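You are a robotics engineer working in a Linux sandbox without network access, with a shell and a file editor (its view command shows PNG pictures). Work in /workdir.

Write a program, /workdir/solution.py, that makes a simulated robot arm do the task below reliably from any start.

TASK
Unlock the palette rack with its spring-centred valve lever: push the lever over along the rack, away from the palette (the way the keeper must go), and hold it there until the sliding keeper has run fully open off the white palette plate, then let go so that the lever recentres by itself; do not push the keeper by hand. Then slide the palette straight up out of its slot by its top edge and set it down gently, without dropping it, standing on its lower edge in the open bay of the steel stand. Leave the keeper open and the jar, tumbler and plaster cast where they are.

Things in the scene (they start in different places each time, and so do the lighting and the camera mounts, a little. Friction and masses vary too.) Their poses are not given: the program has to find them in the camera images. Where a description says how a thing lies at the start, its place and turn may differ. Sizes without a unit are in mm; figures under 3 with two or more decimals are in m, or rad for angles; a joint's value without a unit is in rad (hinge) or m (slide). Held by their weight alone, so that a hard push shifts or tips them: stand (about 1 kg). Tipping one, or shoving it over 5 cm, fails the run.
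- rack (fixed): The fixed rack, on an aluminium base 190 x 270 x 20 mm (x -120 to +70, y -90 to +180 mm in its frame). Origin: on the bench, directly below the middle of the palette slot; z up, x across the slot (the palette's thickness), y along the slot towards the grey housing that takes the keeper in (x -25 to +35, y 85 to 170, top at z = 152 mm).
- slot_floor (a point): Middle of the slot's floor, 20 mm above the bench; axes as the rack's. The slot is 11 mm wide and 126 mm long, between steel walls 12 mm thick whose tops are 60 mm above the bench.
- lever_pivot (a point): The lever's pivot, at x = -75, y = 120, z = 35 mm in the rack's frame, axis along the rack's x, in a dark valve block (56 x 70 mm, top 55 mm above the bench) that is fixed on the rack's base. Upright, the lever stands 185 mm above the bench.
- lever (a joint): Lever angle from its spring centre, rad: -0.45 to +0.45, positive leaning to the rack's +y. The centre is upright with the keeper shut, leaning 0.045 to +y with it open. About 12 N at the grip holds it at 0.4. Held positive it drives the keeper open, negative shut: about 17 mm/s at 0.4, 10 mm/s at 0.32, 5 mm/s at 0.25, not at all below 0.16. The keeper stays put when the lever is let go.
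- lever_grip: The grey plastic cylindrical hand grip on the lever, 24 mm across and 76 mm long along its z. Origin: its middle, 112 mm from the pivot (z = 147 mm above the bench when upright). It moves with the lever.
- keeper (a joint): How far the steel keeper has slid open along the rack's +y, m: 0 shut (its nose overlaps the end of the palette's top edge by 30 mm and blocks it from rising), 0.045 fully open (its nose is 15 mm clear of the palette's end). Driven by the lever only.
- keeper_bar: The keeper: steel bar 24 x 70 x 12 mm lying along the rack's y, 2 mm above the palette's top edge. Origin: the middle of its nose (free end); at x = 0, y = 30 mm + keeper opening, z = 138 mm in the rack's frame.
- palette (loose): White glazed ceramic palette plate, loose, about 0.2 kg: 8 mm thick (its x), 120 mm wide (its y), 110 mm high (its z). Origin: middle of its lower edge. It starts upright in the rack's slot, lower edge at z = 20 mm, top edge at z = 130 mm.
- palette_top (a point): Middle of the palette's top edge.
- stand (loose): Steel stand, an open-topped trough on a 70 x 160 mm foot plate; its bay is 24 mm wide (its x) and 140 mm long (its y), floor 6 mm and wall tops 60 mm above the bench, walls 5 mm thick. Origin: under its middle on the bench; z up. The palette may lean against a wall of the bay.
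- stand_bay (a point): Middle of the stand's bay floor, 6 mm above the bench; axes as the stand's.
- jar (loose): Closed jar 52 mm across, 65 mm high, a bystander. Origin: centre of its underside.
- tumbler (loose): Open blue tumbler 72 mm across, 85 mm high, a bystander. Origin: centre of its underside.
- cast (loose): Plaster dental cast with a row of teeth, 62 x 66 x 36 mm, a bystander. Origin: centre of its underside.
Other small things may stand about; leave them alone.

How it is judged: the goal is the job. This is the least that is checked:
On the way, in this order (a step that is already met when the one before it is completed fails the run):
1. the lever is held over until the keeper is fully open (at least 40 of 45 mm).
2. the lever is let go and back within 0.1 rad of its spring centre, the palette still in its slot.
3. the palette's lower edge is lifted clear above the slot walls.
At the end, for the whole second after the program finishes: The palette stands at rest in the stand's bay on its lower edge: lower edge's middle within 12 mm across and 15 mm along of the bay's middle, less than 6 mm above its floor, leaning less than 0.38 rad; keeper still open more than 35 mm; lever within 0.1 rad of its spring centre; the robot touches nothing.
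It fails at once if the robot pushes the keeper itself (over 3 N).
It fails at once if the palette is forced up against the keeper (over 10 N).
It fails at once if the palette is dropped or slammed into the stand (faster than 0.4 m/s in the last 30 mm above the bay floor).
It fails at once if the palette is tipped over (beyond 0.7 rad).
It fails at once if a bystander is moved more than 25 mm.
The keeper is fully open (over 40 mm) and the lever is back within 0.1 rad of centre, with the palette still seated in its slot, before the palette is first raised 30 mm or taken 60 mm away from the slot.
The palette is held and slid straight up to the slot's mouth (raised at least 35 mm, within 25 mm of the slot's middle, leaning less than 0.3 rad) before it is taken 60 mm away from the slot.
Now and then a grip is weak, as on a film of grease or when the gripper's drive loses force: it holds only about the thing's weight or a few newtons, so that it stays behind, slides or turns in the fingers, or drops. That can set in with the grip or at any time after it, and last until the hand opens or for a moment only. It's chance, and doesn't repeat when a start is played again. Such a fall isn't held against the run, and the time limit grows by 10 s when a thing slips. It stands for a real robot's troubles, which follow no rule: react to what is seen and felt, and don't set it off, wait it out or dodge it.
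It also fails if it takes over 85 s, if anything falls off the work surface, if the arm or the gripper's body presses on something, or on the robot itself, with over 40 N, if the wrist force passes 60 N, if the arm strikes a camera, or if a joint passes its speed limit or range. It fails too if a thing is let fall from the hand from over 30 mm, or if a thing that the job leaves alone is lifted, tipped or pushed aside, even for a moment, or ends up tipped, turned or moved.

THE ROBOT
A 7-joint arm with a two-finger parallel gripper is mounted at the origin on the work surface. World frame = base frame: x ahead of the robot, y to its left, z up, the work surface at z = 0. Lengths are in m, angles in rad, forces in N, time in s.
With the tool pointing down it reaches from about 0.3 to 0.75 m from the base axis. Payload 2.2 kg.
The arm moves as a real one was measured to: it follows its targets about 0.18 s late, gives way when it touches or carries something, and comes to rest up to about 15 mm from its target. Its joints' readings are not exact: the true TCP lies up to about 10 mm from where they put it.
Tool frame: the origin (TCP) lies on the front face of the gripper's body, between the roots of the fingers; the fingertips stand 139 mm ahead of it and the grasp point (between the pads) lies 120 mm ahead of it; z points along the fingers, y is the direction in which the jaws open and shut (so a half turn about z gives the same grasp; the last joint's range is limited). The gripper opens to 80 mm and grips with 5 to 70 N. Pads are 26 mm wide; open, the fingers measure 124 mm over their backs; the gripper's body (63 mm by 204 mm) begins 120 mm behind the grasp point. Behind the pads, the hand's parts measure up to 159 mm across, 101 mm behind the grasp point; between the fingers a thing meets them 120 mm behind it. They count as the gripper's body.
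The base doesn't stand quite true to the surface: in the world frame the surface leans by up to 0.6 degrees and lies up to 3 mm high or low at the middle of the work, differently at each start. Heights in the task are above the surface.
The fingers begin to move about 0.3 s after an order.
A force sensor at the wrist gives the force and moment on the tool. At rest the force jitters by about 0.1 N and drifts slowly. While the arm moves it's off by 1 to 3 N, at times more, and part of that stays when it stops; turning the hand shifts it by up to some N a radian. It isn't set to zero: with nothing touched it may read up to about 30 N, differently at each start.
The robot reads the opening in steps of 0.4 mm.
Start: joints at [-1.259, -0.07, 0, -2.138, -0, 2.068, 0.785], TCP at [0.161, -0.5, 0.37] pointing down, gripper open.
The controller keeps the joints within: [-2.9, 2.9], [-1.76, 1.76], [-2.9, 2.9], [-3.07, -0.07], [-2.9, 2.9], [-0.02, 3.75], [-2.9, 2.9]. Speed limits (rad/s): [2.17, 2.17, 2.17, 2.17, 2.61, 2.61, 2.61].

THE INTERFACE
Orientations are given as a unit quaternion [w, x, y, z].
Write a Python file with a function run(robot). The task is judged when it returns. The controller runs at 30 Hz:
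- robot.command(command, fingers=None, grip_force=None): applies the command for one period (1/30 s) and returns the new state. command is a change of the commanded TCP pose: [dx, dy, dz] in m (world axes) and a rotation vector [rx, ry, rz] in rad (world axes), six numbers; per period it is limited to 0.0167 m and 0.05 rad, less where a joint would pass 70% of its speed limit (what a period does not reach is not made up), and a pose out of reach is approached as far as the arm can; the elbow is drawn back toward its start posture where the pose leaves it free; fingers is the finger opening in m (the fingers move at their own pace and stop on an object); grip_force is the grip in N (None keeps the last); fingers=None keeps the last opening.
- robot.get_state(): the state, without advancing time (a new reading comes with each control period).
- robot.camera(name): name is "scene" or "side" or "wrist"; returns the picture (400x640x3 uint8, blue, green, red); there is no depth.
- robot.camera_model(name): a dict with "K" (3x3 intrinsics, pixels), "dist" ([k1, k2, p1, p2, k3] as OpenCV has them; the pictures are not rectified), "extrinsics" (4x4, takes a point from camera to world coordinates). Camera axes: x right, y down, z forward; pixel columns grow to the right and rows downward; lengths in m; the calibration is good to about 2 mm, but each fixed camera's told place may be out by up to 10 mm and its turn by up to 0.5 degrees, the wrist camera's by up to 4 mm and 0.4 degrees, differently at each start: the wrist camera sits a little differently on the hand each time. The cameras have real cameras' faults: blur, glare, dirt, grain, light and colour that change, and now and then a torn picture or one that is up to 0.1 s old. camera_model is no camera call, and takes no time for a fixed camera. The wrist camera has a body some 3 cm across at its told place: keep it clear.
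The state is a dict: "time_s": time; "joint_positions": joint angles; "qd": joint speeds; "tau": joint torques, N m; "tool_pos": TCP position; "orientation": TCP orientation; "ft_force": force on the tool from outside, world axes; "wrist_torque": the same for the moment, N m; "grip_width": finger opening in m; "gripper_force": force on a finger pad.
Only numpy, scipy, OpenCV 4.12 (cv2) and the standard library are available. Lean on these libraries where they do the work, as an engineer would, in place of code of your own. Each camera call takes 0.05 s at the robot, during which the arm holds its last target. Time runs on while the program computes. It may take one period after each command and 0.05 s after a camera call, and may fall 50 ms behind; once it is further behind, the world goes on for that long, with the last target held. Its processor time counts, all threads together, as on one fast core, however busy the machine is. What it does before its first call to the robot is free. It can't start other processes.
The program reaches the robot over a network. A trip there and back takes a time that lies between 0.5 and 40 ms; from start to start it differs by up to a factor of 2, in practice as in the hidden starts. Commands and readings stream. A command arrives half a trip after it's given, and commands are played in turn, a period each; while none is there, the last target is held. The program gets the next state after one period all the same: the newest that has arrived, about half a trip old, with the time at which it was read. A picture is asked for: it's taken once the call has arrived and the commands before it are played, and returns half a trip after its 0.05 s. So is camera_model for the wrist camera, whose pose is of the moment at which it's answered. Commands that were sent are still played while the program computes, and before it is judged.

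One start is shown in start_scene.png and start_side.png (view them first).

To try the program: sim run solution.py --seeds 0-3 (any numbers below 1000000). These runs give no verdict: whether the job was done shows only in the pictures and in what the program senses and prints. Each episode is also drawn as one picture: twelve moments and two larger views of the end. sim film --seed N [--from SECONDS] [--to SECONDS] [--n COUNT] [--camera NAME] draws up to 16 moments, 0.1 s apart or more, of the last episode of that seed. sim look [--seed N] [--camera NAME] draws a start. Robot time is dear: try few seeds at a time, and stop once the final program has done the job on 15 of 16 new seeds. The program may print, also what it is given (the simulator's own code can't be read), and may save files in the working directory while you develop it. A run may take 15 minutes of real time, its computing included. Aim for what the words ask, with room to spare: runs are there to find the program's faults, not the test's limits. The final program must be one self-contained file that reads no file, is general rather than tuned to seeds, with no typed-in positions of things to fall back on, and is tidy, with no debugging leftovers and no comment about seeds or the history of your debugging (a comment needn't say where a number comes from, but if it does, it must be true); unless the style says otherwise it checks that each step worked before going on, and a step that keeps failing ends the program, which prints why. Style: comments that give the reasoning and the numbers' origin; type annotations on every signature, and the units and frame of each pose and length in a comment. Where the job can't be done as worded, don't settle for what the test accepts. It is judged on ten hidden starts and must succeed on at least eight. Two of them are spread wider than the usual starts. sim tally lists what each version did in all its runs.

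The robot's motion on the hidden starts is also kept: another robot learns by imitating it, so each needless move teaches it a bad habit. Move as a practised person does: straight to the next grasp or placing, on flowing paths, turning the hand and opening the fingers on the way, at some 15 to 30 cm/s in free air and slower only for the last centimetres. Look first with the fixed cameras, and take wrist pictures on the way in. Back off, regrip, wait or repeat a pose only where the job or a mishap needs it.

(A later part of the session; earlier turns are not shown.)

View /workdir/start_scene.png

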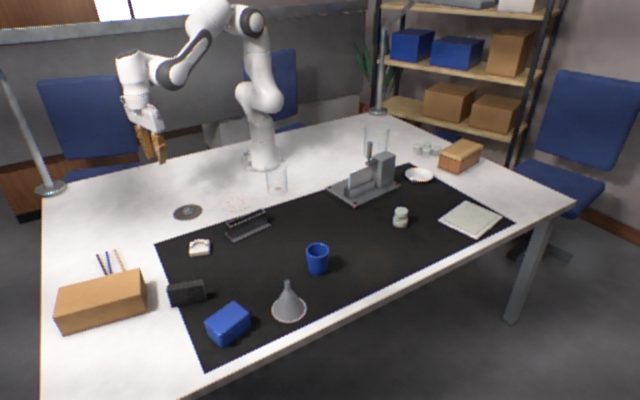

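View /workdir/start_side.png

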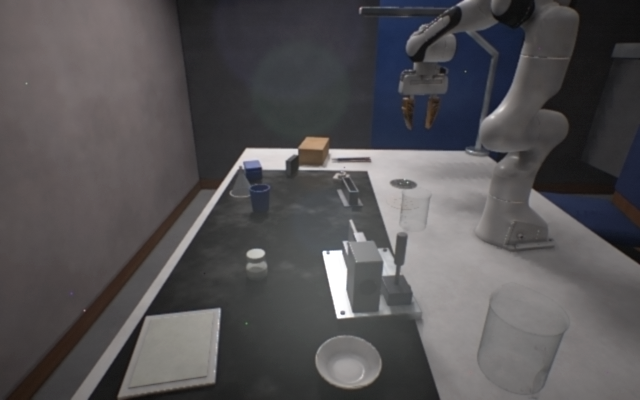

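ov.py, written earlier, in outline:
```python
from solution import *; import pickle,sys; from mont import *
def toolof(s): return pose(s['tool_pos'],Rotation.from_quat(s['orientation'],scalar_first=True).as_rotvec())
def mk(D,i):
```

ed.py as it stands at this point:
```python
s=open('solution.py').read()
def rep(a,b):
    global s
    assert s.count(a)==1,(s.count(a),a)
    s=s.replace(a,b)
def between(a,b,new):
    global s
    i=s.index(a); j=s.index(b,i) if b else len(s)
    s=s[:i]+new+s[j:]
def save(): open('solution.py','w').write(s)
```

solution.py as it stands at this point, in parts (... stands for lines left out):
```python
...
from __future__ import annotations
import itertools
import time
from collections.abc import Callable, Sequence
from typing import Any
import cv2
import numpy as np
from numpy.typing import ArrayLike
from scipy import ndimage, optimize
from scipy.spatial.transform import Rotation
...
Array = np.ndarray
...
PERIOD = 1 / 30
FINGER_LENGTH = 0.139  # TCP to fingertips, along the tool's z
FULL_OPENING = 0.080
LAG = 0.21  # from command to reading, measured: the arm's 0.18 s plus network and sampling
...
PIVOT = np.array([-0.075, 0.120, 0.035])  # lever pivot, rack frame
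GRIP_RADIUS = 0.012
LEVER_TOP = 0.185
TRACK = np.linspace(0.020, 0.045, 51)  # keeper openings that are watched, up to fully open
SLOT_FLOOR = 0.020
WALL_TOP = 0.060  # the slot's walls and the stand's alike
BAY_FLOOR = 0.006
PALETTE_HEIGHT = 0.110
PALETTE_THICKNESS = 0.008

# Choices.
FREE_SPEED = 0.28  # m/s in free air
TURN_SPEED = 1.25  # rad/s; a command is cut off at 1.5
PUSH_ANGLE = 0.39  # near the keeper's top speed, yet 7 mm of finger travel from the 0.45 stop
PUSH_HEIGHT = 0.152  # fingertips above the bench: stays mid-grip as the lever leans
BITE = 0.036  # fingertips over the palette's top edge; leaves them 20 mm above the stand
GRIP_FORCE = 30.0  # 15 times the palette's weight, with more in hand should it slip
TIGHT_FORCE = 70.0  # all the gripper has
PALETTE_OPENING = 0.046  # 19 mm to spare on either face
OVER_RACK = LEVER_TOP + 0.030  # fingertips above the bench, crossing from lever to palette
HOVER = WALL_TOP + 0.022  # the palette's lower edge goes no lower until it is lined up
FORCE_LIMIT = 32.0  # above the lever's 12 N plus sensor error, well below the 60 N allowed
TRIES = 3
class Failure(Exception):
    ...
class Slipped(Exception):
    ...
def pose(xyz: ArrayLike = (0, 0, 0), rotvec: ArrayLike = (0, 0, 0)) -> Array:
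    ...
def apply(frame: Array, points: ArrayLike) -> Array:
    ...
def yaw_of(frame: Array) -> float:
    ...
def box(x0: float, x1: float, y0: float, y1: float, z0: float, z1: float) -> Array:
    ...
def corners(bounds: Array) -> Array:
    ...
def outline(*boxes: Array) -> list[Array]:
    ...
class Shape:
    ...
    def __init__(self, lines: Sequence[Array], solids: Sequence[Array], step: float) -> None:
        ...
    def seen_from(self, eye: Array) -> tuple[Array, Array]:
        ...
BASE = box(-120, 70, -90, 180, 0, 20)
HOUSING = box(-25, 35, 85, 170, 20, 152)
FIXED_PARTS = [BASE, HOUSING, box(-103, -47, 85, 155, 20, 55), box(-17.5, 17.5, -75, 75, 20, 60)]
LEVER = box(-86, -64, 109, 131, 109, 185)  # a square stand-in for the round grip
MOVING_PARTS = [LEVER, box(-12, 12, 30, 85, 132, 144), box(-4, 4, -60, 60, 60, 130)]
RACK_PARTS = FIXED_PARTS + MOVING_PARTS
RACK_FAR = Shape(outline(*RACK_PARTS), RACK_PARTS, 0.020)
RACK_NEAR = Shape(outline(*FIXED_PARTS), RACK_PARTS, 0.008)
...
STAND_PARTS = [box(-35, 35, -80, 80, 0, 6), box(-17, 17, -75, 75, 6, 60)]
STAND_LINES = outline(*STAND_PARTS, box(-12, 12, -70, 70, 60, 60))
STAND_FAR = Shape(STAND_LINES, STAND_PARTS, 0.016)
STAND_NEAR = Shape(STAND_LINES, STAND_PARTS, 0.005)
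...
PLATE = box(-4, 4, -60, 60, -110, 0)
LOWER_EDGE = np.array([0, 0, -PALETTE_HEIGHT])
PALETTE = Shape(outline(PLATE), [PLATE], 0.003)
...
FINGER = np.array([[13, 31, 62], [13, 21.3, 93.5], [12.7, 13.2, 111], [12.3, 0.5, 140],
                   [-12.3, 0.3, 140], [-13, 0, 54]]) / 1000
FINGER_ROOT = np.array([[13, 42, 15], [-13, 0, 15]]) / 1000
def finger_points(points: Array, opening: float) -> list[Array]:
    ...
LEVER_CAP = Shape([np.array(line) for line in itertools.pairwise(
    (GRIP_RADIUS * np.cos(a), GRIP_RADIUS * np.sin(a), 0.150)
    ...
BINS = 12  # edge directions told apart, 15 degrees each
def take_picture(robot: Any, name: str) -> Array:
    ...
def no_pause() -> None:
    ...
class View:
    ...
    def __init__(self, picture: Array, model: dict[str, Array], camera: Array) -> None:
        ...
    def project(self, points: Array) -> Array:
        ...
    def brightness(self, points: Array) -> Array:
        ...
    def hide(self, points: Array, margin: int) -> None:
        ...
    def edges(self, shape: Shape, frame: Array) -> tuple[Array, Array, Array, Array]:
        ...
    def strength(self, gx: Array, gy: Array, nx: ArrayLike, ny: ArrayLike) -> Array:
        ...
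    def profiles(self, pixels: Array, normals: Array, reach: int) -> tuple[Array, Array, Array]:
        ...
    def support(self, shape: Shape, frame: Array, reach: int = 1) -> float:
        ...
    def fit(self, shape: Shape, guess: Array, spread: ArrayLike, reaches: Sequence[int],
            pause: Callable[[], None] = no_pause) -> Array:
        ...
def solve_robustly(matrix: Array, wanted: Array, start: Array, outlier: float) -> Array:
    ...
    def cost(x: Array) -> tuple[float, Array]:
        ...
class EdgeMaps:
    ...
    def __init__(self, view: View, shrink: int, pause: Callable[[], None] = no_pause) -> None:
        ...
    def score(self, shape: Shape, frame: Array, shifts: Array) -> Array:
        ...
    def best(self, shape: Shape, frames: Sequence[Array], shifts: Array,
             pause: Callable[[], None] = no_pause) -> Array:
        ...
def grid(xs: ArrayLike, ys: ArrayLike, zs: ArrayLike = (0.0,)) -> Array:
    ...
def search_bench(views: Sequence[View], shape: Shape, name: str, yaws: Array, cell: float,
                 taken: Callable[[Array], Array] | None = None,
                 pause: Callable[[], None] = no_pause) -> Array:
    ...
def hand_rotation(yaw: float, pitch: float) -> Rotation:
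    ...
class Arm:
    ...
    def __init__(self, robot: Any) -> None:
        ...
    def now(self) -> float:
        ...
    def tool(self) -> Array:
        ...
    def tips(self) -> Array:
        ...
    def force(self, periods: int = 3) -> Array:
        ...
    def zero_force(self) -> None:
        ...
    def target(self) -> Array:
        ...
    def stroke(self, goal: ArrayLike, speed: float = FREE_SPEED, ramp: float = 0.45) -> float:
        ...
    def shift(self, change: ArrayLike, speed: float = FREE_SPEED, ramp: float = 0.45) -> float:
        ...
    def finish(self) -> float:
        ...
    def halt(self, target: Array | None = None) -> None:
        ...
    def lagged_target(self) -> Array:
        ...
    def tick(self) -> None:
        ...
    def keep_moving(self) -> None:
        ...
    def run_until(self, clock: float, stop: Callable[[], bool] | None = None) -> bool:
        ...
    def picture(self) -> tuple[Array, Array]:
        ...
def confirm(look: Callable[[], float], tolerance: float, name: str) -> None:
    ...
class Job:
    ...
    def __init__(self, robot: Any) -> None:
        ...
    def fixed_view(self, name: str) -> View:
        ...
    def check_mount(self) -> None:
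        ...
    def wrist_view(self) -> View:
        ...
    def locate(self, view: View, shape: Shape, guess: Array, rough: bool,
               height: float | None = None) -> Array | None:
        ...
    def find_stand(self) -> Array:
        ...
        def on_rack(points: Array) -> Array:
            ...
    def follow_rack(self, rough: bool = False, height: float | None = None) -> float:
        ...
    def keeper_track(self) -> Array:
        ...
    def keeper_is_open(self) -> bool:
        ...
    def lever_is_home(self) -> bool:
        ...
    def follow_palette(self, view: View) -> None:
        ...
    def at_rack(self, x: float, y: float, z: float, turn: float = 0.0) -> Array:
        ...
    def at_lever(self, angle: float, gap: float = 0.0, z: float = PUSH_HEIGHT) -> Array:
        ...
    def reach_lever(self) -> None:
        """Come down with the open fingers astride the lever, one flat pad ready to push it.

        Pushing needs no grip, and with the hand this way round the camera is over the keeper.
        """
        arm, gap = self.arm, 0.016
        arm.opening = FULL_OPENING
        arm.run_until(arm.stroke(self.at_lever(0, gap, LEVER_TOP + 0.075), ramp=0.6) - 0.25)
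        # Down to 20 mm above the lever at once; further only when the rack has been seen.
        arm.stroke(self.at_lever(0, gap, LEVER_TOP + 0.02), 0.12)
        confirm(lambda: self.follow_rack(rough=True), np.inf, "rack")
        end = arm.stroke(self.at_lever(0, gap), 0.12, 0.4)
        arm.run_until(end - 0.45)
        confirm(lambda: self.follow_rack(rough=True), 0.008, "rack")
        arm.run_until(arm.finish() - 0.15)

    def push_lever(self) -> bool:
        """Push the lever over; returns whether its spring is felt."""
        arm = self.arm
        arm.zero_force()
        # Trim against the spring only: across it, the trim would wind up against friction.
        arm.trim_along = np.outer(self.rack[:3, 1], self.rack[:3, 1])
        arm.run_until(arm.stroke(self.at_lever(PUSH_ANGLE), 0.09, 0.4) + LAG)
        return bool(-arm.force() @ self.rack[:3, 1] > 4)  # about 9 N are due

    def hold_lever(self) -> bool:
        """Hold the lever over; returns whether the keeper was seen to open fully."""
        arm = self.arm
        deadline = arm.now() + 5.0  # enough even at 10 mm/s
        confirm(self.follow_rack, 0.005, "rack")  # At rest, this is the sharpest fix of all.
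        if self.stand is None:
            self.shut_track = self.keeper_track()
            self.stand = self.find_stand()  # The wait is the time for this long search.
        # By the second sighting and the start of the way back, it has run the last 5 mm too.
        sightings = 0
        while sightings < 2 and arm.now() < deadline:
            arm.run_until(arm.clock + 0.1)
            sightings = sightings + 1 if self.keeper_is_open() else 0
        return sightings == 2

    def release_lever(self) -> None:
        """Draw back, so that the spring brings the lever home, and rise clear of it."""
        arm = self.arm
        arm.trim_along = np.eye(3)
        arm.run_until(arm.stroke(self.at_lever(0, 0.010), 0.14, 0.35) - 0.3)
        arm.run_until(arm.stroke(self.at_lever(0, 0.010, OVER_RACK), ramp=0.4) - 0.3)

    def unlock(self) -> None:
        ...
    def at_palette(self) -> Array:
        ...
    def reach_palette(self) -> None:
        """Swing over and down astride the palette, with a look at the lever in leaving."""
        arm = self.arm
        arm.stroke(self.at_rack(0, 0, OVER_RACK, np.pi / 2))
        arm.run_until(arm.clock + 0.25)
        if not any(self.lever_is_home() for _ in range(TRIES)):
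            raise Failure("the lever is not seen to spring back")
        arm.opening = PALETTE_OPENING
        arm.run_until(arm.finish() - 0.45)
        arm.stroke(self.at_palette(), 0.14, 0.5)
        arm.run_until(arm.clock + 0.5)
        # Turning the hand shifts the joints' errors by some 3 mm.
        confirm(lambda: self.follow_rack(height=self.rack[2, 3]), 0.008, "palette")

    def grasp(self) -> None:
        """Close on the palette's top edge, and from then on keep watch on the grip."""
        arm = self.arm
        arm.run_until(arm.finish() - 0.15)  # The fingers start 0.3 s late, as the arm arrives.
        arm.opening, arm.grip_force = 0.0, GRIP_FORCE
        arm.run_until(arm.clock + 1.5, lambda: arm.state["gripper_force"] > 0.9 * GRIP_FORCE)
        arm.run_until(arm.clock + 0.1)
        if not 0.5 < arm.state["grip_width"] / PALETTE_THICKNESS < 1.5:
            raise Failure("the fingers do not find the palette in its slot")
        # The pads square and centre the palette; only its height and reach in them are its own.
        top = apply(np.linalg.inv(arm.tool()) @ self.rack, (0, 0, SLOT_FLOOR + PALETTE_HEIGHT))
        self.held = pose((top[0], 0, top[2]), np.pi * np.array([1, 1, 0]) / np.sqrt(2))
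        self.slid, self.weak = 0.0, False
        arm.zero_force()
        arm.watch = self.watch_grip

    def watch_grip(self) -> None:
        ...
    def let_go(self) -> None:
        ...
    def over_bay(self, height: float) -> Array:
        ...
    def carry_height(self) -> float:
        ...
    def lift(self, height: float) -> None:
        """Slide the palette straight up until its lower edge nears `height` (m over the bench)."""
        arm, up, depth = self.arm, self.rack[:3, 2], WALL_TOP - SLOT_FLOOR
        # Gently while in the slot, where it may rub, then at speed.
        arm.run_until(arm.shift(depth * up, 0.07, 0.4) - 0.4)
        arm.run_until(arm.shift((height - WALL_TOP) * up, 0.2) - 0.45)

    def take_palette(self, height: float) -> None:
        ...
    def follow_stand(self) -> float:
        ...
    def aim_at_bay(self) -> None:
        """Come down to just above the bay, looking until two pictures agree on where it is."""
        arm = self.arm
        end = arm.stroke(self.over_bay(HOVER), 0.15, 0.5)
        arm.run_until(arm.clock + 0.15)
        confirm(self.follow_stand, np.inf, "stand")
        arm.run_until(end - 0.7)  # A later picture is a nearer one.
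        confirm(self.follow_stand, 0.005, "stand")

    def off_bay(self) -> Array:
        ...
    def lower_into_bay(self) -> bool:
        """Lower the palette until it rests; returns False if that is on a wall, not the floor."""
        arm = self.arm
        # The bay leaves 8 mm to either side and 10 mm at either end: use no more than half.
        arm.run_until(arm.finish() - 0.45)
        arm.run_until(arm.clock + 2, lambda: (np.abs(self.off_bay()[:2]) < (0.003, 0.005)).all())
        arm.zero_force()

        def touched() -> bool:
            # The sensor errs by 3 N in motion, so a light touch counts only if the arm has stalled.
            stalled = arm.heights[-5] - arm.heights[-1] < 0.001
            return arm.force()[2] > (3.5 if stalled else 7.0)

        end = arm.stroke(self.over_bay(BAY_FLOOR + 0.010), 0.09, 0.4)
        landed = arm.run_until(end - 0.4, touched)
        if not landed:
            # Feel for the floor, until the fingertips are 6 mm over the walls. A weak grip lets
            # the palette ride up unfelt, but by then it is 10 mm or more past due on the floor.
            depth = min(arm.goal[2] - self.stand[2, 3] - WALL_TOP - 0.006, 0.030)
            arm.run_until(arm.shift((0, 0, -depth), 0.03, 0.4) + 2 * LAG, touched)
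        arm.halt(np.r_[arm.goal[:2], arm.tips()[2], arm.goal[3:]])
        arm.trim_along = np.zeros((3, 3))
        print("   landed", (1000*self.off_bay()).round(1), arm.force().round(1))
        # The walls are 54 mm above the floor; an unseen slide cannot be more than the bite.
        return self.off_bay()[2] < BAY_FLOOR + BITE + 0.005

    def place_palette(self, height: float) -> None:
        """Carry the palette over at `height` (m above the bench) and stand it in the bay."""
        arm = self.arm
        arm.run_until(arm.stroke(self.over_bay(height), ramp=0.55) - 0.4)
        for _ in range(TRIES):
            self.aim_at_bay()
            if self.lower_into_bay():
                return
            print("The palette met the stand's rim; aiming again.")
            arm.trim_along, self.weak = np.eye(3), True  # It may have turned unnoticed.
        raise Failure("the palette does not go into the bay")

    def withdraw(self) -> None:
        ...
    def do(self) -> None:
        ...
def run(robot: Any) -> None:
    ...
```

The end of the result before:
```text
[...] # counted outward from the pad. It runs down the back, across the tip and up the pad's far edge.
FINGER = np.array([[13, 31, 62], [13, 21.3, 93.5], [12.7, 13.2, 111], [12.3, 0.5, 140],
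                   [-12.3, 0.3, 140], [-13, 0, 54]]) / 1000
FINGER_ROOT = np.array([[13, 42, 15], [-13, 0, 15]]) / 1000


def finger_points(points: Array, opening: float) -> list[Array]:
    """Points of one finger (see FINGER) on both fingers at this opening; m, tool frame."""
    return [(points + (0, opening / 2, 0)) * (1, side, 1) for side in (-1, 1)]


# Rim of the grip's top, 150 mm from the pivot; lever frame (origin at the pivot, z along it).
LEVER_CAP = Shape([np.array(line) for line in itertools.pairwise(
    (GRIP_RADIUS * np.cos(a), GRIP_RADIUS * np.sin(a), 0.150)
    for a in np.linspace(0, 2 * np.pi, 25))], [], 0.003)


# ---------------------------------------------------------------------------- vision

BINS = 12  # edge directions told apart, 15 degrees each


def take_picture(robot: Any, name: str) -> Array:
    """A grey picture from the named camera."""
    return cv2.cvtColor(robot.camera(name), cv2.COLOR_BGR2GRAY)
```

```bash
cd /workdir; cat > t11.py <<'E'
from ov import *
rows=[];P=[]
for s in range(19,25):
    D=pickle.load(open(f'data/r{s}.pkl','rb')); e=[e for e in D['ev'] if e['name']=='lever_is_home'][0]
    rack=[x for x in D['ev'] if x['name']=='locate' and x['pic']==e['pic']][0]['out']; v,T=mk(D,e['pic'])
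    ys=np.arange(.02,.1,.00025); xs=np.arange(-.025,.025,.00025)
    p=cv2.remap(v.col,v.project(apply(rack,grid(xs,ys,[.144]))).reshape(len(xs),len(ys),2).astype(np.float32),None,2)
    for y in(70,75): p[:50,(y-20)*4]=(0,0,255)
    P.append(p[:200,:320])
    if s in(19,20,23):
        L=D['log']; t=np.array([l['time_s'] for l in L]); X=np.array([l['tips'] for l in L]); sp=np.linalg.norm(np.gradient(X,t,axis=0),axis=1)
        im=np.full((300,1920,3),255,np.uint8)
        for k in range(24): cv2.line(im,(k*80,0),(k*80,300),(220,)*3)
        for k in(.1,.2,.3): cv2.line(im,(0,int(295-k*800)),(1920,int(295-k*800)),(220,)*3)
        for y,c in((sp,(255,0,0)),(X[:,2],(0,140,0)),(np.array([l['grip_width'] for l in L]),(0,0,255))): cv2.polylines(im,[np.c_[t*80,295-y*800].astype(np.int32)],False,c,1,16)
        rows.append(im)
cv2.imwrite('m.png',np.vstack([np.hstack(P)]+rows))
E
python3 t11.py
```

View /workdir/m.png

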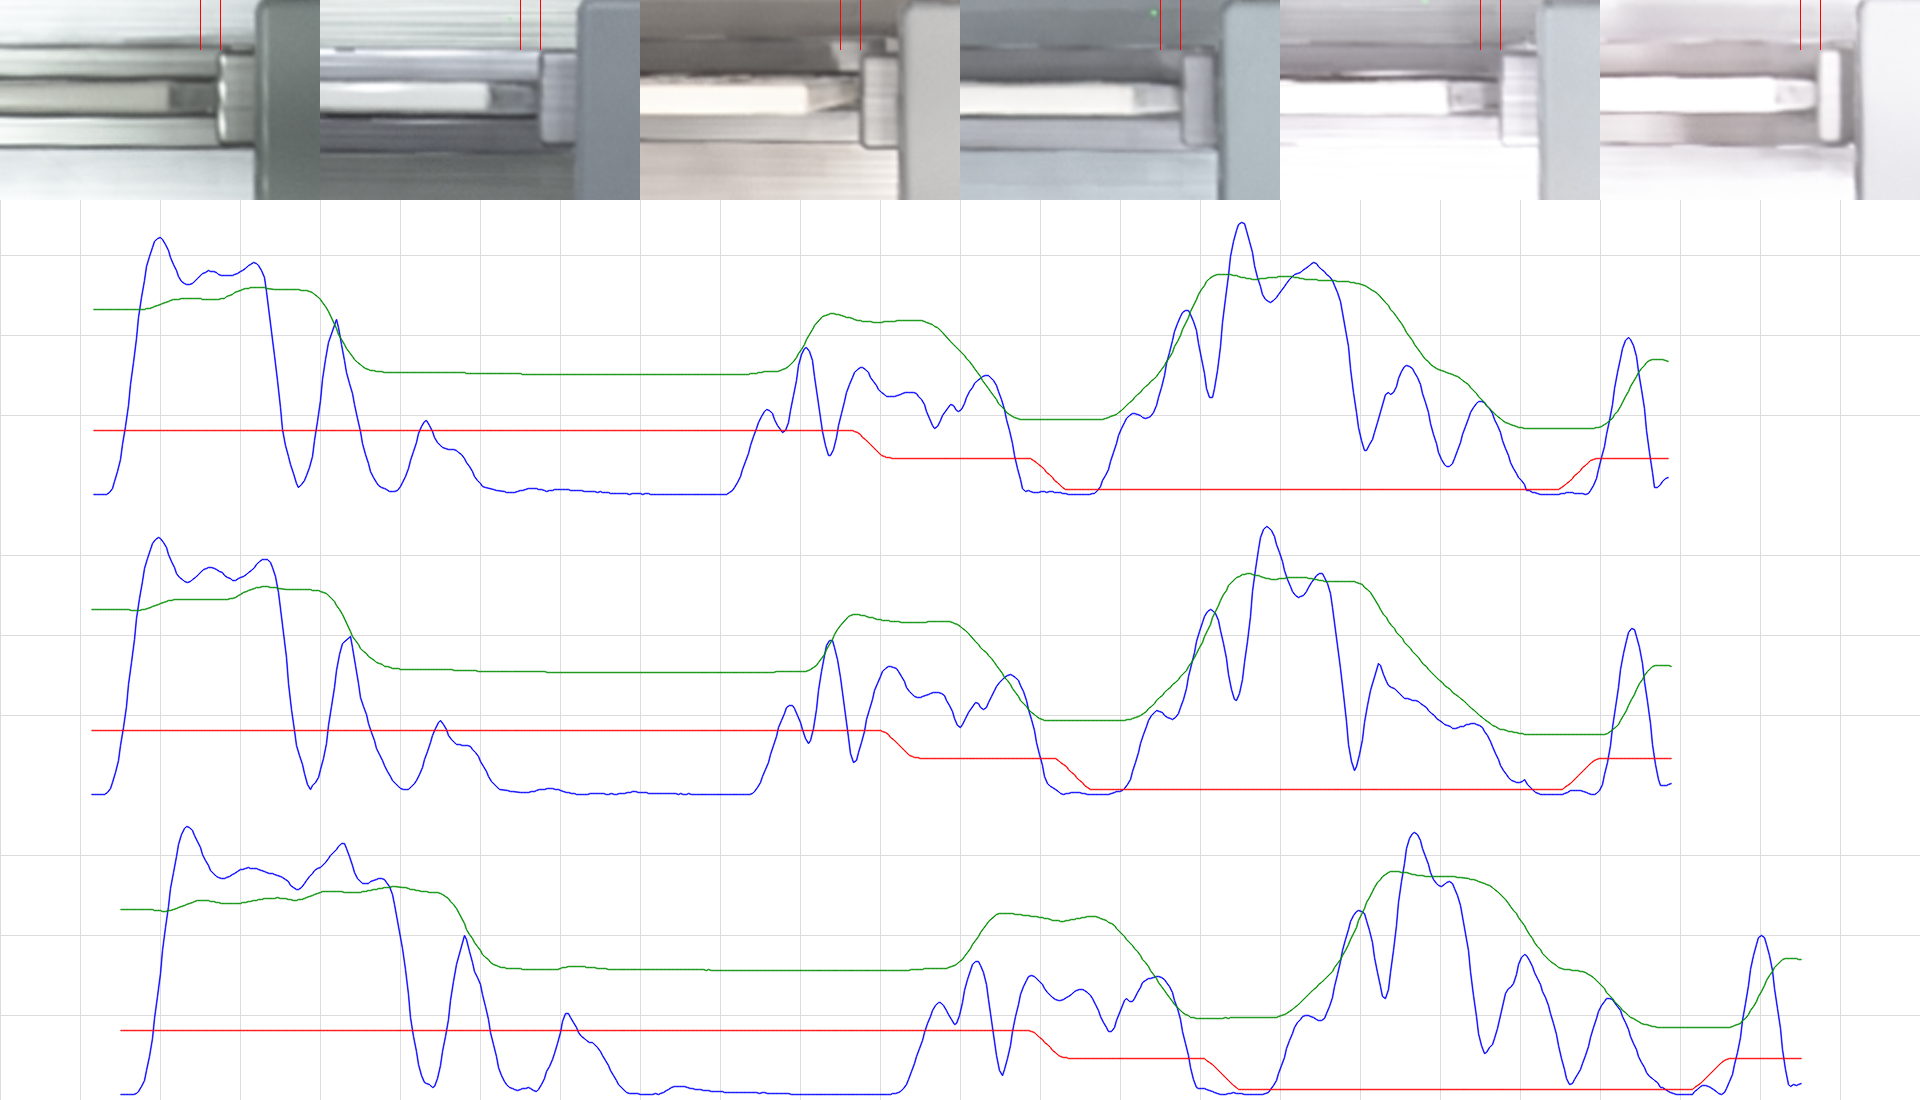

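```bash
cd /workdir; python3 - <<'E'
from ed import *
import ed,re
rep("FREE_SPEED = 0.28","FREE_SPEED = 0.26")
rep("""        arm.run_until(arm.stroke(self.at_lever(0, gap, LEVER_TOP + 0.075), ramp=0.6) - 0.25)
        # Down to 20 mm above the lever at once; further only when the rack has been seen.
        arm.stroke(self.at_lever(0, gap, LEVER_TOP + 0.02), 0.12)
""","""        # From 85 mm above the lever the camera takes in the whole rack.
        arm.run_until(arm.stroke(self.at_lever(0, gap, LEVER_TOP + 0.085), ramp=0.6) - 0.65)
        # Down to 20 mm above the lever at once; further only when the rack has been seen.
        arm.stroke(self.at_lever(0, gap, LEVER_TOP + 0.02), 0.10, 0.5)
        arm.run_until(arm.clock + 0.35)
""")
rep("""        arm.run_until(end - 0.45)
        confirm(lambda: self.follow_rack(rough=True), 0.008, "rack")
        arm.run_until(arm.finish() - 0.15)
""","""        arm.run_until(end - 0.55)
        confirm(lambda: self.follow_rack(rough=True), 0.008, "rack")
        arm.run_until(end - 0.3)
""")
rep("""        arm.zero_force()
        # Trim against the spring only: across it, the trim would wind up against friction.
        arm.trim_along = np.outer(self.rack[:3, 1], self.rack[:3, 1])
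        arm.run_until(arm.stroke(self.at_lever(PUSH_ANGLE), 0.09, 0.4) + LAG)
""","""        end = arm.stroke(self.at_lever(PUSH_ANGLE), 0.09, 0.4)
        arm.run_until(arm.clock + 0.5)  # The finger is about to meet the lever.
        arm.zero_force()
        # Trim against the spring only: across it, the trim would wind up against friction.
        arm.trim_along = np.outer(self.rack[:3, 1], self.rack[:3, 1])
        arm.run_until(end + LAG)
""")
rep("""        deadline = arm.now() + 5.0  # enough even at 10 mm/s
""","")
rep("""        sightings = 0
""","""        sightings, deadline = 0, arm.now() + 4.5  # the whole 45 mm at 10 mm/s
""")
rep("OVER_RACK), ramp=0.4) - 0.3)","OVER_RACK), ramp=0.4) - 0.4)")
rep("""        arm.run_until(arm.clock + 0.25)
        if not any(self.lever""","""        arm.run_until(arm.clock + 0.3)
        if not any(self.lever""")
rep("* up, 0.2) - 0.45)","* up, 0.2) - 0.5)")
rep("self.over_bay(height), ramp=0.55) - 0.4)","self.over_bay(height), ramp=0.6) - 0.6)")
rep("""        arm.run_until(arm.clock + 0.15)
        confirm(self.follow_stand, np.inf, "stand")
        arm.run_until(end - 0.7)  # A later picture is a nearer one.
        confirm(self.follow_stand, 0.005, "stand")
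""","""        arm.run_until(arm.clock + 0.3)
        confirm(self.follow_stand, np.inf, "stand")
        arm.run_until(end - 0.75)  # A later picture is a nearer one.
        confirm(self.follow_stand, 0.005, "stand")
        arm.run_until(end - 0.45)
""")
rep("""        arm.run_until(arm.finish() - 0.45)
        arm.run_until(arm.clock + 2, lambda: (np.abs(self.off_bay()[:2]) < (0.003, 0.005)).all())
""","""        if not arm.run_until(arm.clock + 3,
                             lambda: (np.abs(self.off_bay()[:2]) < (0.004, 0.005)).all()):
            raise Failure("the arm cannot line the palette up with the bay")
""")
ed.s=re.sub(r'^ *print\("   .*\n','',ed.s,flags=re.M)
save()
E
sed -n 175,900p solution.py; awk 'length>100{print FILENAME": "FNR}' solution.py
```

```text
    return cv2.cvtColor(robot.camera(name), cv2.COLOR_BGR2GRAY)


def no_pause() -> None:
    """Stands in for Arm.keep_moving while the arm is at rest."""


class View:
    """A grey picture's gradients, rectified, and the camera's pose when it was taken."""

    def __init__(self, picture: Array, model: dict[str, Array], camera: Array) -> None:
        self.intrinsics, self.camera = model["K"], camera
        grey = cv2.undistort(picture, model["K"], model["dist"])
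        # The square root gives dark steel on the black mat as much say as bright aluminium.
        grey = cv2.GaussianBlur(np.sqrt(grey.astype(np.float32) + 10), (0, 0), 0.8)
        self.grey = grey
        self.gx, self.gy = (cv2.Sobel(grey, cv2.CV_32F, *axis, scale=1 / 8)
                            for axis in ((1, 0), (0, 1)))
        # Most pixels are flat, so the median gradient measures the grain.
        self.faint = max(0.08, 3 * float(np.median(np.abs(self.gy[::4, ::4]))))
        self.clear = np.zeros(grey.shape, np.uint8)  # 1 where the picture may be used
        self.clear[3:-3, 3:-3] = 1

    def project(self, points: Array) -> Array:
        """Pixels of world points (m)."""
        rays = (points - self.camera[:3, 3]) @ self.camera[:3, :3] @ self.intrinsics.T
        return rays[..., :2] / rays[..., 2:]

    def brightness(self, points: Array) -> Array:
        """Square root of the grey level at world points (m)."""
        return ndimage.map_coordinates(self.grey, self.project(points).T[::-1], order=1,
                                       mode="nearest")

    def hide(self, points: Array, margin: int) -> None:
        """Ignore what lies behind the hull of these world points (m), plus `margin` pixels."""
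        hull = cv2.convexHull(self.project(points).astype(np.int32))
        cv2.fillConvexPoly(self.clear, hull, 0)
        cv2.polylines(self.clear, [hull], True, 0, 2 * margin)

    def edges(self, shape: Shape, frame: Array) -> tuple[Array, Array, Array, Array]:
        """A shape's samples in sight: world points (m), pixels, unit normals, pixels per mm."""
        points, directions = shape.seen_from(apply(np.linalg.inv(frame), self.camera[:3, 3]))
        pixels = self.project(apply(frame, points))
        along = self.project(apply(frame, points + 0.001 * directions)) - pixels
        length = np.linalg.norm(along, axis=1) + 1e-9
        return apply(frame, points), pixels, along[:, ::-1] * (1, -1) / length[:, None], length

    def strength(self, gx: Array, gy: Array, nx: ArrayLike, ny: ArrayLike) -> Array:
        """How clearly (0 to 1) gradients show an edge with this normal, whichever side is light."""
        across = np.maximum(np.abs(nx * gx + ny * gy) - 1.5 * np.abs(nx * gy - ny * gx), 0)
        return across / (across + self.faint)

    def profiles(self, pixels: Array, normals: Array, reach: int) -> tuple[Array, Array, Array]:
        """Along each normal: offsets (pixels), edge strength there, and whether it is usable."""
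        offsets = np.arange(-reach, reach + 0.25, 0.5)
        grid = (pixels[:, None] + offsets[:, None] * normals[:, None]).astype(np.float32)
        gx, gy = (cv2.remap(g, grid, None, cv2.INTER_LINEAR) for g in (self.gx, self.gy))
        usable = cv2.remap(self.clear, grid, None, cv2.INTER_NEAREST).all(1)
        return offsets, self.strength(gx, gy, normals[:, :1], normals[:, 1:]), usable

    def support(self, shape: Shape, frame: Array, reach: int = 1) -> float:
        """Mean edge strength (0 to 1) under a shape; 0 if too little of it is in the picture."""
        _, pixels, normals, length = self.edges(shape, frame)
        if len(pixels) < 8:
            return 0.0
        _, strength, usable = self.profiles(pixels, normals, reach)
        if usable.sum() < 8:
            return 0.0
        return float(np.average(strength.max(1)[usable], weights=length[usable]))

    def fit(self, shape: Shape, guess: Array, spread: ArrayLike, reaches: Sequence[int],
            pause: Callable[[], None] = no_pause) -> Array:
        """The pose near `guess` that lays the shape on the picture's edges.

        `spread` is how far the guess may be out: x, y, z (m) and turns about them (rad), in the
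        shape's frame. Each round looks for edges within its entry of `reaches` (pixels).
        """
        spread, step = np.asarray(spread), np.zeros(6)  # step: in units of spread
        frame = guess
        for reach in reaches:
            points, pixels, normals, length = self.edges(shape, frame)
            offsets, strength, usable = self.profiles(pixels, normals, reach)
            # Of the edges within reach, favour the nearest: parallel ones lie close together.
            peaks = strength * (strength == ndimage.maximum_filter1d(strength, 3, axis=1))
            peaks[:, [0, -1]] = 0
            best = np.argmax(peaks * np.exp(-(offsets / reach) ** 2), axis=1)
            weight = peaks[np.arange(len(best)), best] * usable * np.sqrt(length / length.max())
            local = apply(np.linalg.inv(frame), points)
            nudged = [self.project(apply(frame @ pose(*np.split(0.01 * nudge, 2)), local))
                      for nudge in np.diag(spread)]
            slope = np.einsum("kij,ij->ik", np.array(nudged) - pixels, normals) / 0.01
            # Samples along one edge share their error, so each counts as if good to 2 pixels.
            scale = weight / 2
            wanted = (offsets[best] + slope @ step) * scale
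            slope = slope * scale[:, None]
            step = solve_robustly(slope, wanted, step, outlier=reach / 10)
            frame = guess @ pose(*np.split(step * spread, 2))
            pause()
        return frame


def solve_robustly(matrix: Array, wanted: Array, start: Array, outlier: float) -> Array:
    """The x with matrix @ x near `wanted`, outliers aside, under a unit Gaussian prior on x."""
    def cost(x: Array) -> tuple[float, Array]:
        miss = (matrix @ x - wanted) / outlier
        return (outlier ** 2 * np.log1p(miss ** 2).sum() + x @ x,
                2 * outlier * matrix.T @ (miss / (1 + miss ** 2)) + 2 * x)
    return optimize.minimize(cost, start, jac=True, method="L-BFGS-B", options={"maxiter": 30}).x


class EdgeMaps:
    """A view's edge strength for each direction, to try many placements of a shape quickly."""

    def __init__(self, view: View, shrink: int, pause: Callable[[], None] = no_pause) -> None:
        self.view, self.shrink = view, shrink
        gx, gy = (cv2.blur(g, (shrink, shrink))[::shrink, ::shrink] for g in (view.gx, view.gy))
        hidden = view.clear[::shrink, ::shrink] == 0
        maps = []
        for angle in np.arange(BINS) * np.pi / BINS:
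            edge = view.strength(gx, gy, float(np.cos(angle)), float(np.sin(angle)))
            edge = cv2.dilate(edge, cv2.getStructuringElement(cv2.MORPH_CROSS, (3, 3)))
            edge -= 0.7 * cv2.blur(edge, (25, 25))  # Clutter matches anything: mark it down.
            edge[hidden] = 0.2  # Unseen counts as neither for nor against: half a good match.
            maps.append(edge)
            pause()
        self.maps = np.array(maps)

    def score(self, shape: Shape, frame: Array, shifts: Array) -> Array:
        """How well the shape matches when moved from `frame` by each world shift (m)."""
        view = self.view
        points, _, normals, length = view.edges(shape, frame)
        bins = np.round(np.arctan2(normals[:, 1], normals[:, 0]) * BINS / np.pi).astype(np.int32)
        to_pixels = view.camera[:3, :3] @ view.intrinsics.T / (self.shrink, self.shrink, 1)
        rays = ((points - view.camera[:3, 3]) @ to_pixels).T.astype(np.float32)[:, :, None]
        u, v, depth = rays + (shifts @ to_pixels).T.astype(np.float32)[:, None]
        _, height, width = self.maps.shape
        column = np.clip(u / depth + 0.5, 0, width - 1).astype(np.int32)
        row = np.clip(v / depth + 0.5, 0, height - 1).astype(np.int32)
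        found = self.maps.take((bins[:, None] % BINS * height + row) * width + column)
        return (length / length.sum()).astype(np.float32) @ found

    def best(self, shape: Shape, frames: Sequence[Array], shifts: Array,
             pause: Callable[[], None] = no_pause) -> Array:
        """The best pose among these poses, each moved by each world shift (m)."""
        scores = []
        for frame in frames:
            scores.append(self.score(shape, frame, shifts))
            pause()
        which, shift = np.unravel_index(np.argmax(scores), np.shape(scores))
        return pose(shifts[shift]) @ frames[which]


def grid(xs: ArrayLike, ys: ArrayLike, zs: ArrayLike = (0.0,)) -> Array:
    """All combinations of the coordinates, one point to a row."""
    return np.stack(np.meshgrid(xs, ys, zs, indexing="ij"), -1).reshape(-1, 3)


def search_bench(views: Sequence[View], shape: Shape, name: str, yaws: Array, cell: float,
                 taken: Callable[[Array], Array] | None = None,
                 pause: Callable[[], None] = no_pause) -> Array:
    """The pose, anywhere in the arm's reach, at which the fixed views agree best with a shape.

    The search covers `yaws` (rad) and a grid of `cell` (m; 7 mm is about 2 pixels). `taken`
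    tells which world points (m) are known to be occupied by something else.
    """
    tile = round(0.25 / cell)  # Within 25 cm a camera sees much the same edges of a thing.
    xs, ys = 0.28 + cell * np.arange(2 * tile), cell * np.arange(-2 * tile, 2 * tile)
    shifts = grid(*[cell * (np.arange(tile) - tile // 2)] * 2)
    total = np.zeros((len(yaws), len(xs), len(ys)))
    for view in views:
        maps, scores = EdgeMaps(view, 1, pause), np.zeros(total.shape)
        for (k, yaw), i, j in itertools.product(enumerate(yaws), range(0, len(xs), tile),
                                                range(0, len(ys), tile)):
            centre = pose((xs[i + tile // 2], ys[j + tile // 2], 0), (0, 0, yaw))
            scores[k, i:i + tile, j:j + tile] = maps.score(shape, centre, shifts).reshape(tile, -1)
            pause()
        # Each camera's calibration may displace what it sees by a couple of cells.
        total += ndimage.maximum_filter(scores, (1, 5, 5)) / len(views)
    total = ndimage.uniform_filter(total, (1, 3, 3))
    if taken is not None:
        total[:, taken(grid(xs, ys)).reshape(len(xs), len(ys))] = 0
    k, i, j = np.unravel_index(np.argmax(total), total.shape)
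    if total[k, i, j] < 0.25:
        raise Failure(f"the fixed cameras do not show the {name}")
    return pose((xs[i], ys[j], 0), (0, 0, yaws[k]))


# ---------------------------------------------------------------------------- motion


def hand_rotation(yaw: float, pitch: float) -> Rotation:
    """Tool pointing down with its x axis at heading `yaw`, then tipped about its y (rad)."""
    return Rotation.from_euler("ZXY", (yaw, np.pi, pitch))


class Arm:
    """Moves the hand by overlapping strokes, which add up to one flowing path.

    A "target" is [x, y, z, yaw, pitch]: the point between the fingertips (m, world) and the
    angles of hand_rotation.
    """

    def __init__(self, robot: Any) -> None:
        self.robot, self.state = robot, robot.get_state()
        self.sent = self.tool()  # the TCP pose commanded so far
        self.origin = np.r_[self.tips(), yaw_of(self.sent), 0.0]
        self.goal = self.origin.copy()  # the target once all strokes are played
        self.strokes: list[tuple[float, float, float, Array]] = []  # start, duration, ramp, change
        self.clock = 0.0  # s of commands given; it stands still during a picture
        self.times, self.targets = [self.now()], [self.origin]
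        self.trim = np.zeros(6)  # added to the command: shift (m), rotation vector (rad); world
        self.trim_along = np.eye(3)  # projects onto the world directions that may be trimmed
        self.opening, self.grip_force = FULL_OPENING, GRIP_FORCE
        self.forces = [np.array(self.state["ft_force"])]
        self.heights = [self.tips()[2]]
        self.watch: Callable[[], None] = no_pause  # run every period; raises if something is amiss
        self.force_zero = self.forces[0]
        self.busy_since = time.process_time()

    def now(self) -> float:
        """Time of the newest reading."""
        return self.state["time_s"]

    def tool(self) -> Array:
        """The TCP's pose as the joints read it."""
        turn = Rotation.from_quat(self.state["orientation"], scalar_first=True)
        return pose(self.state["tool_pos"], turn.as_rotvec())

    def tips(self) -> Array:
        """The point between the fingertips as the joints read it; m, world."""
        return apply(self.tool(), (0, 0, FINGER_LENGTH))

    def force(self, periods: int = 3) -> Array:
        """Mean force on the tool over the last periods, less the sensor's zero; N, world."""
        return np.mean(self.forces[-periods:], axis=0) - self.force_zero

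    def zero_force(self) -> None:
        """Take the present force as none."""
        self.force_zero = np.mean(self.forces[-8:], axis=0)

    def target(self) -> Array:
        """Where the strokes put the hand at present."""
        target = self.origin.copy()
        for start, duration, ramp, change in self.strokes:
            # Speed rises and falls along half cosines and is steady between them.
            t = np.clip([self.clock - start, self.clock - start - duration + ramp], 0, None)
            covered = np.where(t < ramp, (t - ramp / np.pi * np.sin(np.pi * t / ramp)) / 2,
                               t - ramp / 2)
            target += change * (covered[0] - covered[1]) / (duration - ramp)
        return target

    def stroke(self, goal: ArrayLike, speed: float = FREE_SPEED, ramp: float = 0.45) -> float:
        """Start a stroke that changes the goal; returns the clock time at which it ends."""
        change = np.asarray(goal) - self.goal
        duration = ramp + max(ramp, np.linalg.norm(change[:3]) / speed,
                              np.linalg.norm(change[3:]) / TURN_SPEED)
        if np.abs(change).max() < 1e-4:
            return self.clock
        self.strokes.append((self.clock, duration, ramp, change))
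        self.goal = self.goal + change
        return self.clock + duration

    def shift(self, change: ArrayLike, speed: float = FREE_SPEED, ramp: float = 0.45) -> float:
        """A stroke that moves the goal by `change` (m, world) without turning."""
        return self.stroke(self.goal + np.r_[change, 0, 0], speed, ramp)

    def finish(self) -> float:
        """The clock time at which the last stroke ends."""
        return max([self.clock] + [start + duration for start, duration, _, _ in self.strokes])

    def halt(self, target: Array | None = None) -> None:
        """Drop all strokes and stay at the target given, or else at the present one."""
        self.origin = self.target() if target is None else target
        self.goal, self.strokes = self.origin.copy(), []

    def lagged_target(self) -> Array:
        """The target that the arm should have reached by the newest reading."""
< truncated lines 278-442 >
....arm.goal.copy()
        goal[:3] = apply(found @ np.linalg.inv(self.rack), goal[:3])
        goal[3] += yaw_of(found) - yaw_of(self.rack)
        self.arm.stroke(goal, ramp=0.25)
        error, self.rack = float(np.linalg.norm((found - self.rack)[:3, 3])), found
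        return error

    def keeper_track(self) -> Array:
        """Brightness steps along the last of the keeper's track, from a new wrist picture.

        Rows run across the bar; columns are the places of its nose at TRACK's openings.
        """
        across = np.linspace(-0.010, 0.010, 21)
        points = grid(across, 0.030 + TRACK, [0.144])  # on the plane of its top face, rack frame
        strip = self.wrist_view().brightness(apply(self.rack, points))
        return np.gradient(strip.reshape(len(across), -1), axis=1)

    def keeper_is_open(self) -> bool:
        """Whether the keeper's nose has come to 41 mm or more.

        In flat light the nose itself is faint, but the plain bar looks the same wherever it
        still lies: so where the track looks different from before, the nose has passed.
        """
        change = np.abs(self.keeper_track() - self.shut_track).mean(axis=0)
        # Grain alone was measured at under 0.05, the faintest nose at 0.07.
        return bool(change[TRACK >= 0.041].max() > max(0.05, 2.5 * np.median(change)))

    def lever_is_home(self) -> bool:
        """Whether a new wrist picture shows the top of the grip within 0.08 rad of its centre."""
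        view = self.wrist_view()
        rack = self.locate(view, RACK_NEAR, self.rack, rough=False, height=self.rack[2, 3])
        if rack is None:
            return False
        angles, scores = np.arange(-0.1, 0.46, 0.015), []
        for angle in angles:
            scores.append(view.support(LEVER_CAP, rack @ pose(PIVOT, (-angle, 0, 0)), 3))
            self.arm.keep_moving()
        home = np.abs(angles - 0.045) < 0.08  # The centre leans 0.045 with the keeper open.
        # The grip's sides give a fair match anywhere near it, hence the allowance.
        return bool(np.array(scores)[home].max() >= 0.85 * max(scores))

    def follow_palette(self, view: View) -> None:
        """Note any clear turn of the palette between the pads.

        The camera sees the palette edge-on: a turn shows well, but a slide hardly at all.
        """
        pause = self.arm.keep_moving
        believed = view.camera @ np.linalg.inv(self.mount) @ self.held
        pads = pose((0, 0, (self.slid - BITE) / 2))  # the middle of the grip, palette frame
        frames = [believed @ pads @ pose(rotvec=(turn, 0, 0)) @ np.linalg.inv(pads)
                  for turn in np.arange(-0.3, 0.31, 0.03)]
        shifts = np.outer((-0.003, 0, 0.003), believed[:3, 1])
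        seen = EdgeMaps(view, 2, pause).best(PALETTE, frames, shifts, pause)
        seen = view.fit(PALETTE, seen, (0.0005, 0.003, 0.004, 0.04, 0.005, 0.005), (4, 3, 2), pause)
        change = np.linalg.inv(believed) @ seen
        # Held still, its lower edge is seen up to 5 mm to either end.
        if (abs(apply(change, LOWER_EDGE)[1]) > 0.005
                and view.support(PALETTE, seen) > max(0.55, view.support(PALETTE, believed) + 0.05)):
            turn = Rotation.from_matrix(change[:3, :3]).as_rotvec()[0]
            self.held = self.held @ pose((0, change[1, 3], 0), (turn, 0, 0))

    # ------------------------------------------------------------------------ the lever

    def at_rack(self, x: float, y: float, z: float, turn: float = 0.0) -> Array:
        """The target with the fingertips at this point (m) and heading (rad) in the rack's frame."""
        return np.r_[apply(self.rack, (x, y, z)), yaw_of(self.rack) + turn, 0.0]

    def at_lever(self, angle: float, gap: float = 0.0, z: float = PUSH_HEIGHT) -> Array:
        """The target with the trailing fingertip `gap` (m) short of the lever leaning at `angle`."""
        touch = PIVOT[1] + (PUSH_HEIGHT - PIVOT[2]) * np.tan(angle) - GRIP_RADIUS / np.cos(angle)
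        return self.at_rack(PIVOT[0], touch - gap + FULL_OPENING / 2, z)

    def reach_lever(self) -> None:
        """Come down with the open fingers astride the lever, one flat pad ready to push it.

        Pushing needs no grip, and with the hand this way round the camera is over the keeper.
        """
        arm, gap = self.arm, 0.016
        arm.opening = FULL_OPENING
        # From 85 mm above the lever the camera takes in the whole rack.
        arm.run_until(arm.stroke(self.at_lever(0, gap, LEVER_TOP + 0.085), ramp=0.6) - 0.65)
        # Down to 20 mm above the lever at once; further only when the rack has been seen.
        arm.stroke(self.at_lever(0, gap, LEVER_TOP + 0.02), 0.10, 0.5)
        arm.run_until(arm.clock + 0.35)
        confirm(lambda: self.follow_rack(rough=True), np.inf, "rack")
        end = arm.stroke(self.at_lever(0, gap), 0.12, 0.4)
        arm.run_until(end - 0.55)
        confirm(lambda: self.follow_rack(rough=True), 0.008, "rack")
        arm.run_until(end - 0.3)

    def push_lever(self) -> bool:
        """Push the lever over; returns whether its spring is felt."""
        arm = self.arm
        end = arm.stroke(self.at_lever(PUSH_ANGLE), 0.09, 0.4)
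        arm.run_until(arm.clock + 0.5)  # The finger is about to meet the lever.
        arm.zero_force()
        # Trim against the spring only: across it, the trim would wind up against friction.
        arm.trim_along = np.outer(self.rack[:3, 1], self.rack[:3, 1])
        arm.run_until(end + LAG)
        return bool(-arm.force() @ self.rack[:3, 1] > 4)  # about 9 N are due

    def hold_lever(self) -> bool:
        """Hold the lever over; returns whether the keeper was seen to open fully."""
        arm = self.arm
        confirm(self.follow_rack, 0.005, "rack")  # At rest, this is the sharpest fix of all.
        if self.stand is None:
            self.shut_track = self.keeper_track()
            self.stand = self.find_stand()  # The wait is the time for this long search.
        # By the second sighting and the start of the way back, it has run the last 5 mm too.
        sightings, deadline = 0, arm.now() + 4.5  # the whole 45 mm at 10 mm/s
        while sightings < 2 and arm.now() < deadline:
            arm.run_until(arm.clock + 0.1)
            sightings = sightings + 1 if self.keeper_is_open() else 0
        return sightings == 2

    def release_lever(self) -> None:
        """Draw back, so that the spring brings the lever home, and rise clear of it."""
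        arm = self.arm
        arm.trim_along = np.eye(3)
        arm.run_until(arm.stroke(self.at_lever(0, 0.010), 0.14, 0.35) - 0.3)
        arm.run_until(arm.stroke(self.at_lever(0, 0.010, OVER_RACK), ramp=0.4) - 0.4)

    def unlock(self) -> None:
        """Work the lever until the keeper is open."""
        for _ in range(TRIES):
            self.reach_lever()
            opened = self.push_lever() and self.hold_lever()
            self.release_lever()
            if opened:
                return
            print("The keeper was not seen to open; working the lever again.")
        raise Failure("the keeper does not open")

    # ------------------------------------------------------------------------ the palette

    def at_palette(self) -> Array:
        """The target for grasping the palette in its slot, by the middle of its top edge."""
        return self.at_rack(0, 0, SLOT_FLOOR + PALETTE_HEIGHT - BITE, np.pi / 2)

    def reach_palette(self) -> None:
        """Swing over and down astride the palette, with a look at the lever in leaving."""
        arm = self.arm
        arm.stroke(self.at_rack(0, 0, OVER_RACK, np.pi / 2))
        arm.run_until(arm.clock + 0.3)
        if not any(self.lever_is_home() for _ in range(TRIES)):
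            raise Failure("the lever is not seen to spring back")
        arm.opening = PALETTE_OPENING
        arm.run_until(arm.finish() - 0.45)
        arm.stroke(self.at_palette(), 0.14, 0.5)
        arm.run_until(arm.clock + 0.5)
        # Turning the hand shifts the joints' errors by some 3 mm.
        confirm(lambda: self.follow_rack(height=self.rack[2, 3]), 0.008, "palette")

    def grasp(self) -> None:
        """Close on the palette's top edge, and from then on keep watch on the grip."""
        arm = self.arm
        arm.run_until(arm.finish() - 0.15)  # The fingers start 0.3 s late, as the arm arrives.
        arm.opening, arm.grip_force = 0.0, GRIP_FORCE
        arm.run_until(arm.clock + 1.5, lambda: arm.state["gripper_force"] > 0.9 * GRIP_FORCE)
        arm.run_until(arm.clock + 0.1)
        if not 0.5 < arm.state["grip_width"] / PALETTE_THICKNESS < 1.5:
            raise Failure("the fingers do not find the palette in its slot")
        # The pads square and centre the palette; only its height and reach in them are its own.
        top = apply(np.linalg.inv(arm.tool()) @ self.rack, (0, 0, SLOT_FLOOR + PALETTE_HEIGHT))
        self.held = pose((top[0], 0, top[2]), np.pi * np.array([1, 1, 0]) / np.sqrt(2))
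        self.slid, self.weak = 0.0, False
        arm.zero_force()
        arm.watch = self.watch_grip

    def watch_grip(self) -> None:
        """Feel how the palette sits in the fingers.

        Raises Slipped if it is gone, or if the grip weakens while it can still be renewed, with
        the palette in its slot. A grip that weakens later is tightened.
        """
        arm = self.arm
        width, force = arm.state["grip_width"], arm.state["gripper_force"]
        if width < 0.001 and force < 2:
            raise Slipped
        # The fingers flex more the nearer to their tips they are loaded. Measured: 0.045 mm/N at
        # the full bite, and e times that for every 27 mm less. Reading steps blur the first 8 mm.
        if force > 10:
            flex = max(PALETTE_THICKNESS - width, 1e-4) / force
            slid = min(0.027 * np.log(flex / 4.5e-5), BITE)
            if slid > max(self.slid, 0.008):
                self.held = pose((0, 0, slid - self.slid)) @ self.held
                self.slid = slid
        if self.weak or (force > 0.8 * GRIP_FORCE and self.slid == 0):
            return
        self.weak = True
        # Judge by the target, to which the lagging arm will still rise.
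        moved = arm.target()[:3] - self.at_palette()[:3]
        if np.linalg.norm(moved) - self.slid < WALL_TOP - SLOT_FLOOR - 0.006:
            raise Slipped
        print("The grip is weakening; tightening it.")
        arm.grip_force = TIGHT_FORCE

    def let_go(self) -> None:
        """Open the fingers, and wait until they are off the palette."""
        arm = self.arm
        arm.watch, arm.opening = no_pause, PALETTE_OPENING
        if not arm.run_until(arm.clock + 1.5, lambda: arm.state["grip_width"] > 0.016):
            raise Failure("the fingers do not open")

    def over_bay(self, height: float) -> Array:
        """The target that hangs the palette upright, its lower edge `height` (m) over the bench."""
        # The hand tips to undo any turn of the palette between the pads.
        yaw, pitch = yaw_of(self.stand) + np.pi / 2, np.arcsin(self.held[0, 2])
        below = apply(self.held, LOWER_EDGE) - (0, 0, FINGER_LENGTH)
        tips = apply(self.stand, (0, 0, height)) - hand_rotation(yaw, pitch).apply(below)
        return np.r_[tips, yaw, pitch]

    def carry_height(self) -> float:
        """How high (m) the palette's lower edge must travel on the straight way to the stand."""
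        # The tumbler is 85 mm high; all that is passed gets a margin for a slide of a whole bite.
        tallest = 0.095
        stand = np.linalg.inv(self.rack) @ self.stand
        ends = np.outer(np.linspace(-0.06, 0.06, 7), (0, 1, 0))
        swept = np.linspace(ends, apply(stand, ends), 40).reshape(-1, 3)[:, :2]
        for part in (HOUSING, LEVER):
            if ((swept > part[0, :2] - 0.03) & (swept < part[1, :2] + 0.03)).all(1).any():
                tallest = max(tallest, part[1, 2])
        return tallest + BITE + 0.007

    def lift(self, height: float) -> None:
        """Slide the palette straight up until its lower edge nears `height` (m over the bench)."""
        arm, up, depth = self.arm, self.rack[:3, 2], WALL_TOP - SLOT_FLOOR
        # Gently while in the slot, where it may rub, then at speed.
        arm.run_until(arm.shift(depth * up, 0.07, 0.4) - 0.4)
        arm.run_until(arm.shift((height - WALL_TOP) * up, 0.2) - 0.5)

    def take_palette(self, height: float) -> None:
        """Grasp the palette and lift it to `height` (m), gripping afresh if the grip is weak."""
        arm = self.arm
        for _ in range(TRIES + 1):
            try:
                self.grasp()
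                self.lift(height)
                return
            except Slipped:
                print("The grip did not hold; gripping again.")
            arm.watch = no_pause
            arm.halt()
            if arm.state["grip_width"] > 0.001:  # Still between the fingers: seat it first.
                arm.run_until(arm.stroke(self.at_palette() + (0, 0, self.slid, 0, 0), 0.08, 0.25))
            self.let_go()
            arm.stroke(self.at_palette(), 0.12, 0.25)
            if arm.run_until(arm.finish() - 0.15, lambda: arm.force()[2] > 8):
                raise Failure("the palette has not fallen back into its slot")
        raise Failure("the grip gives way every time")

    def follow_stand(self) -> float:
        """Look at the stand and aim for just above its bay; returns how far (m) it was out.

        That is infinite if the stand is not seen.
        """
        view = self.wrist_view()
        if self.weak:
            self.follow_palette(view)
        view.hide(apply(view.camera @ np.linalg.inv(self.mount) @ self.held, corners(PLATE)), 4)
        found = self.locate(view, STAND_NEAR, self.stand, rough=True, height=self.rack[2, 3])
        if found is None:
            return np.inf
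        error, self.stand = float(np.linalg.norm((found - self.stand)[:2, 3])), found
        self.arm.stroke(self.over_bay(HOVER), ramp=0.25)
        return error

    def aim_at_bay(self) -> None:
        """Come down to just above the bay, looking until two pictures agree on where it is."""
        arm = self.arm
        end = arm.stroke(self.over_bay(HOVER), 0.15, 0.5)
        arm.run_until(arm.clock + 0.3)
        confirm(self.follow_stand, np.inf, "stand")
        arm.run_until(end - 0.75)  # A later picture is a nearer one.
        confirm(self.follow_stand, 0.005, "stand")
        arm.run_until(end - 0.45)

    def off_bay(self) -> Array:
        """Where the palette's lower edge is now; m, stand frame."""
        return apply(np.linalg.inv(self.stand) @ self.arm.tool() @ self.held, LOWER_EDGE)

    def lower_into_bay(self) -> bool:
        """Lower the palette until it rests; returns False if that is on a wall, not the floor."""
        arm = self.arm
        # The bay leaves 8 mm to either side and 10 mm at either end: use no more than half.
solution.py: 517
solution.py: 673
solution.py: 680
solution.py: 684
```

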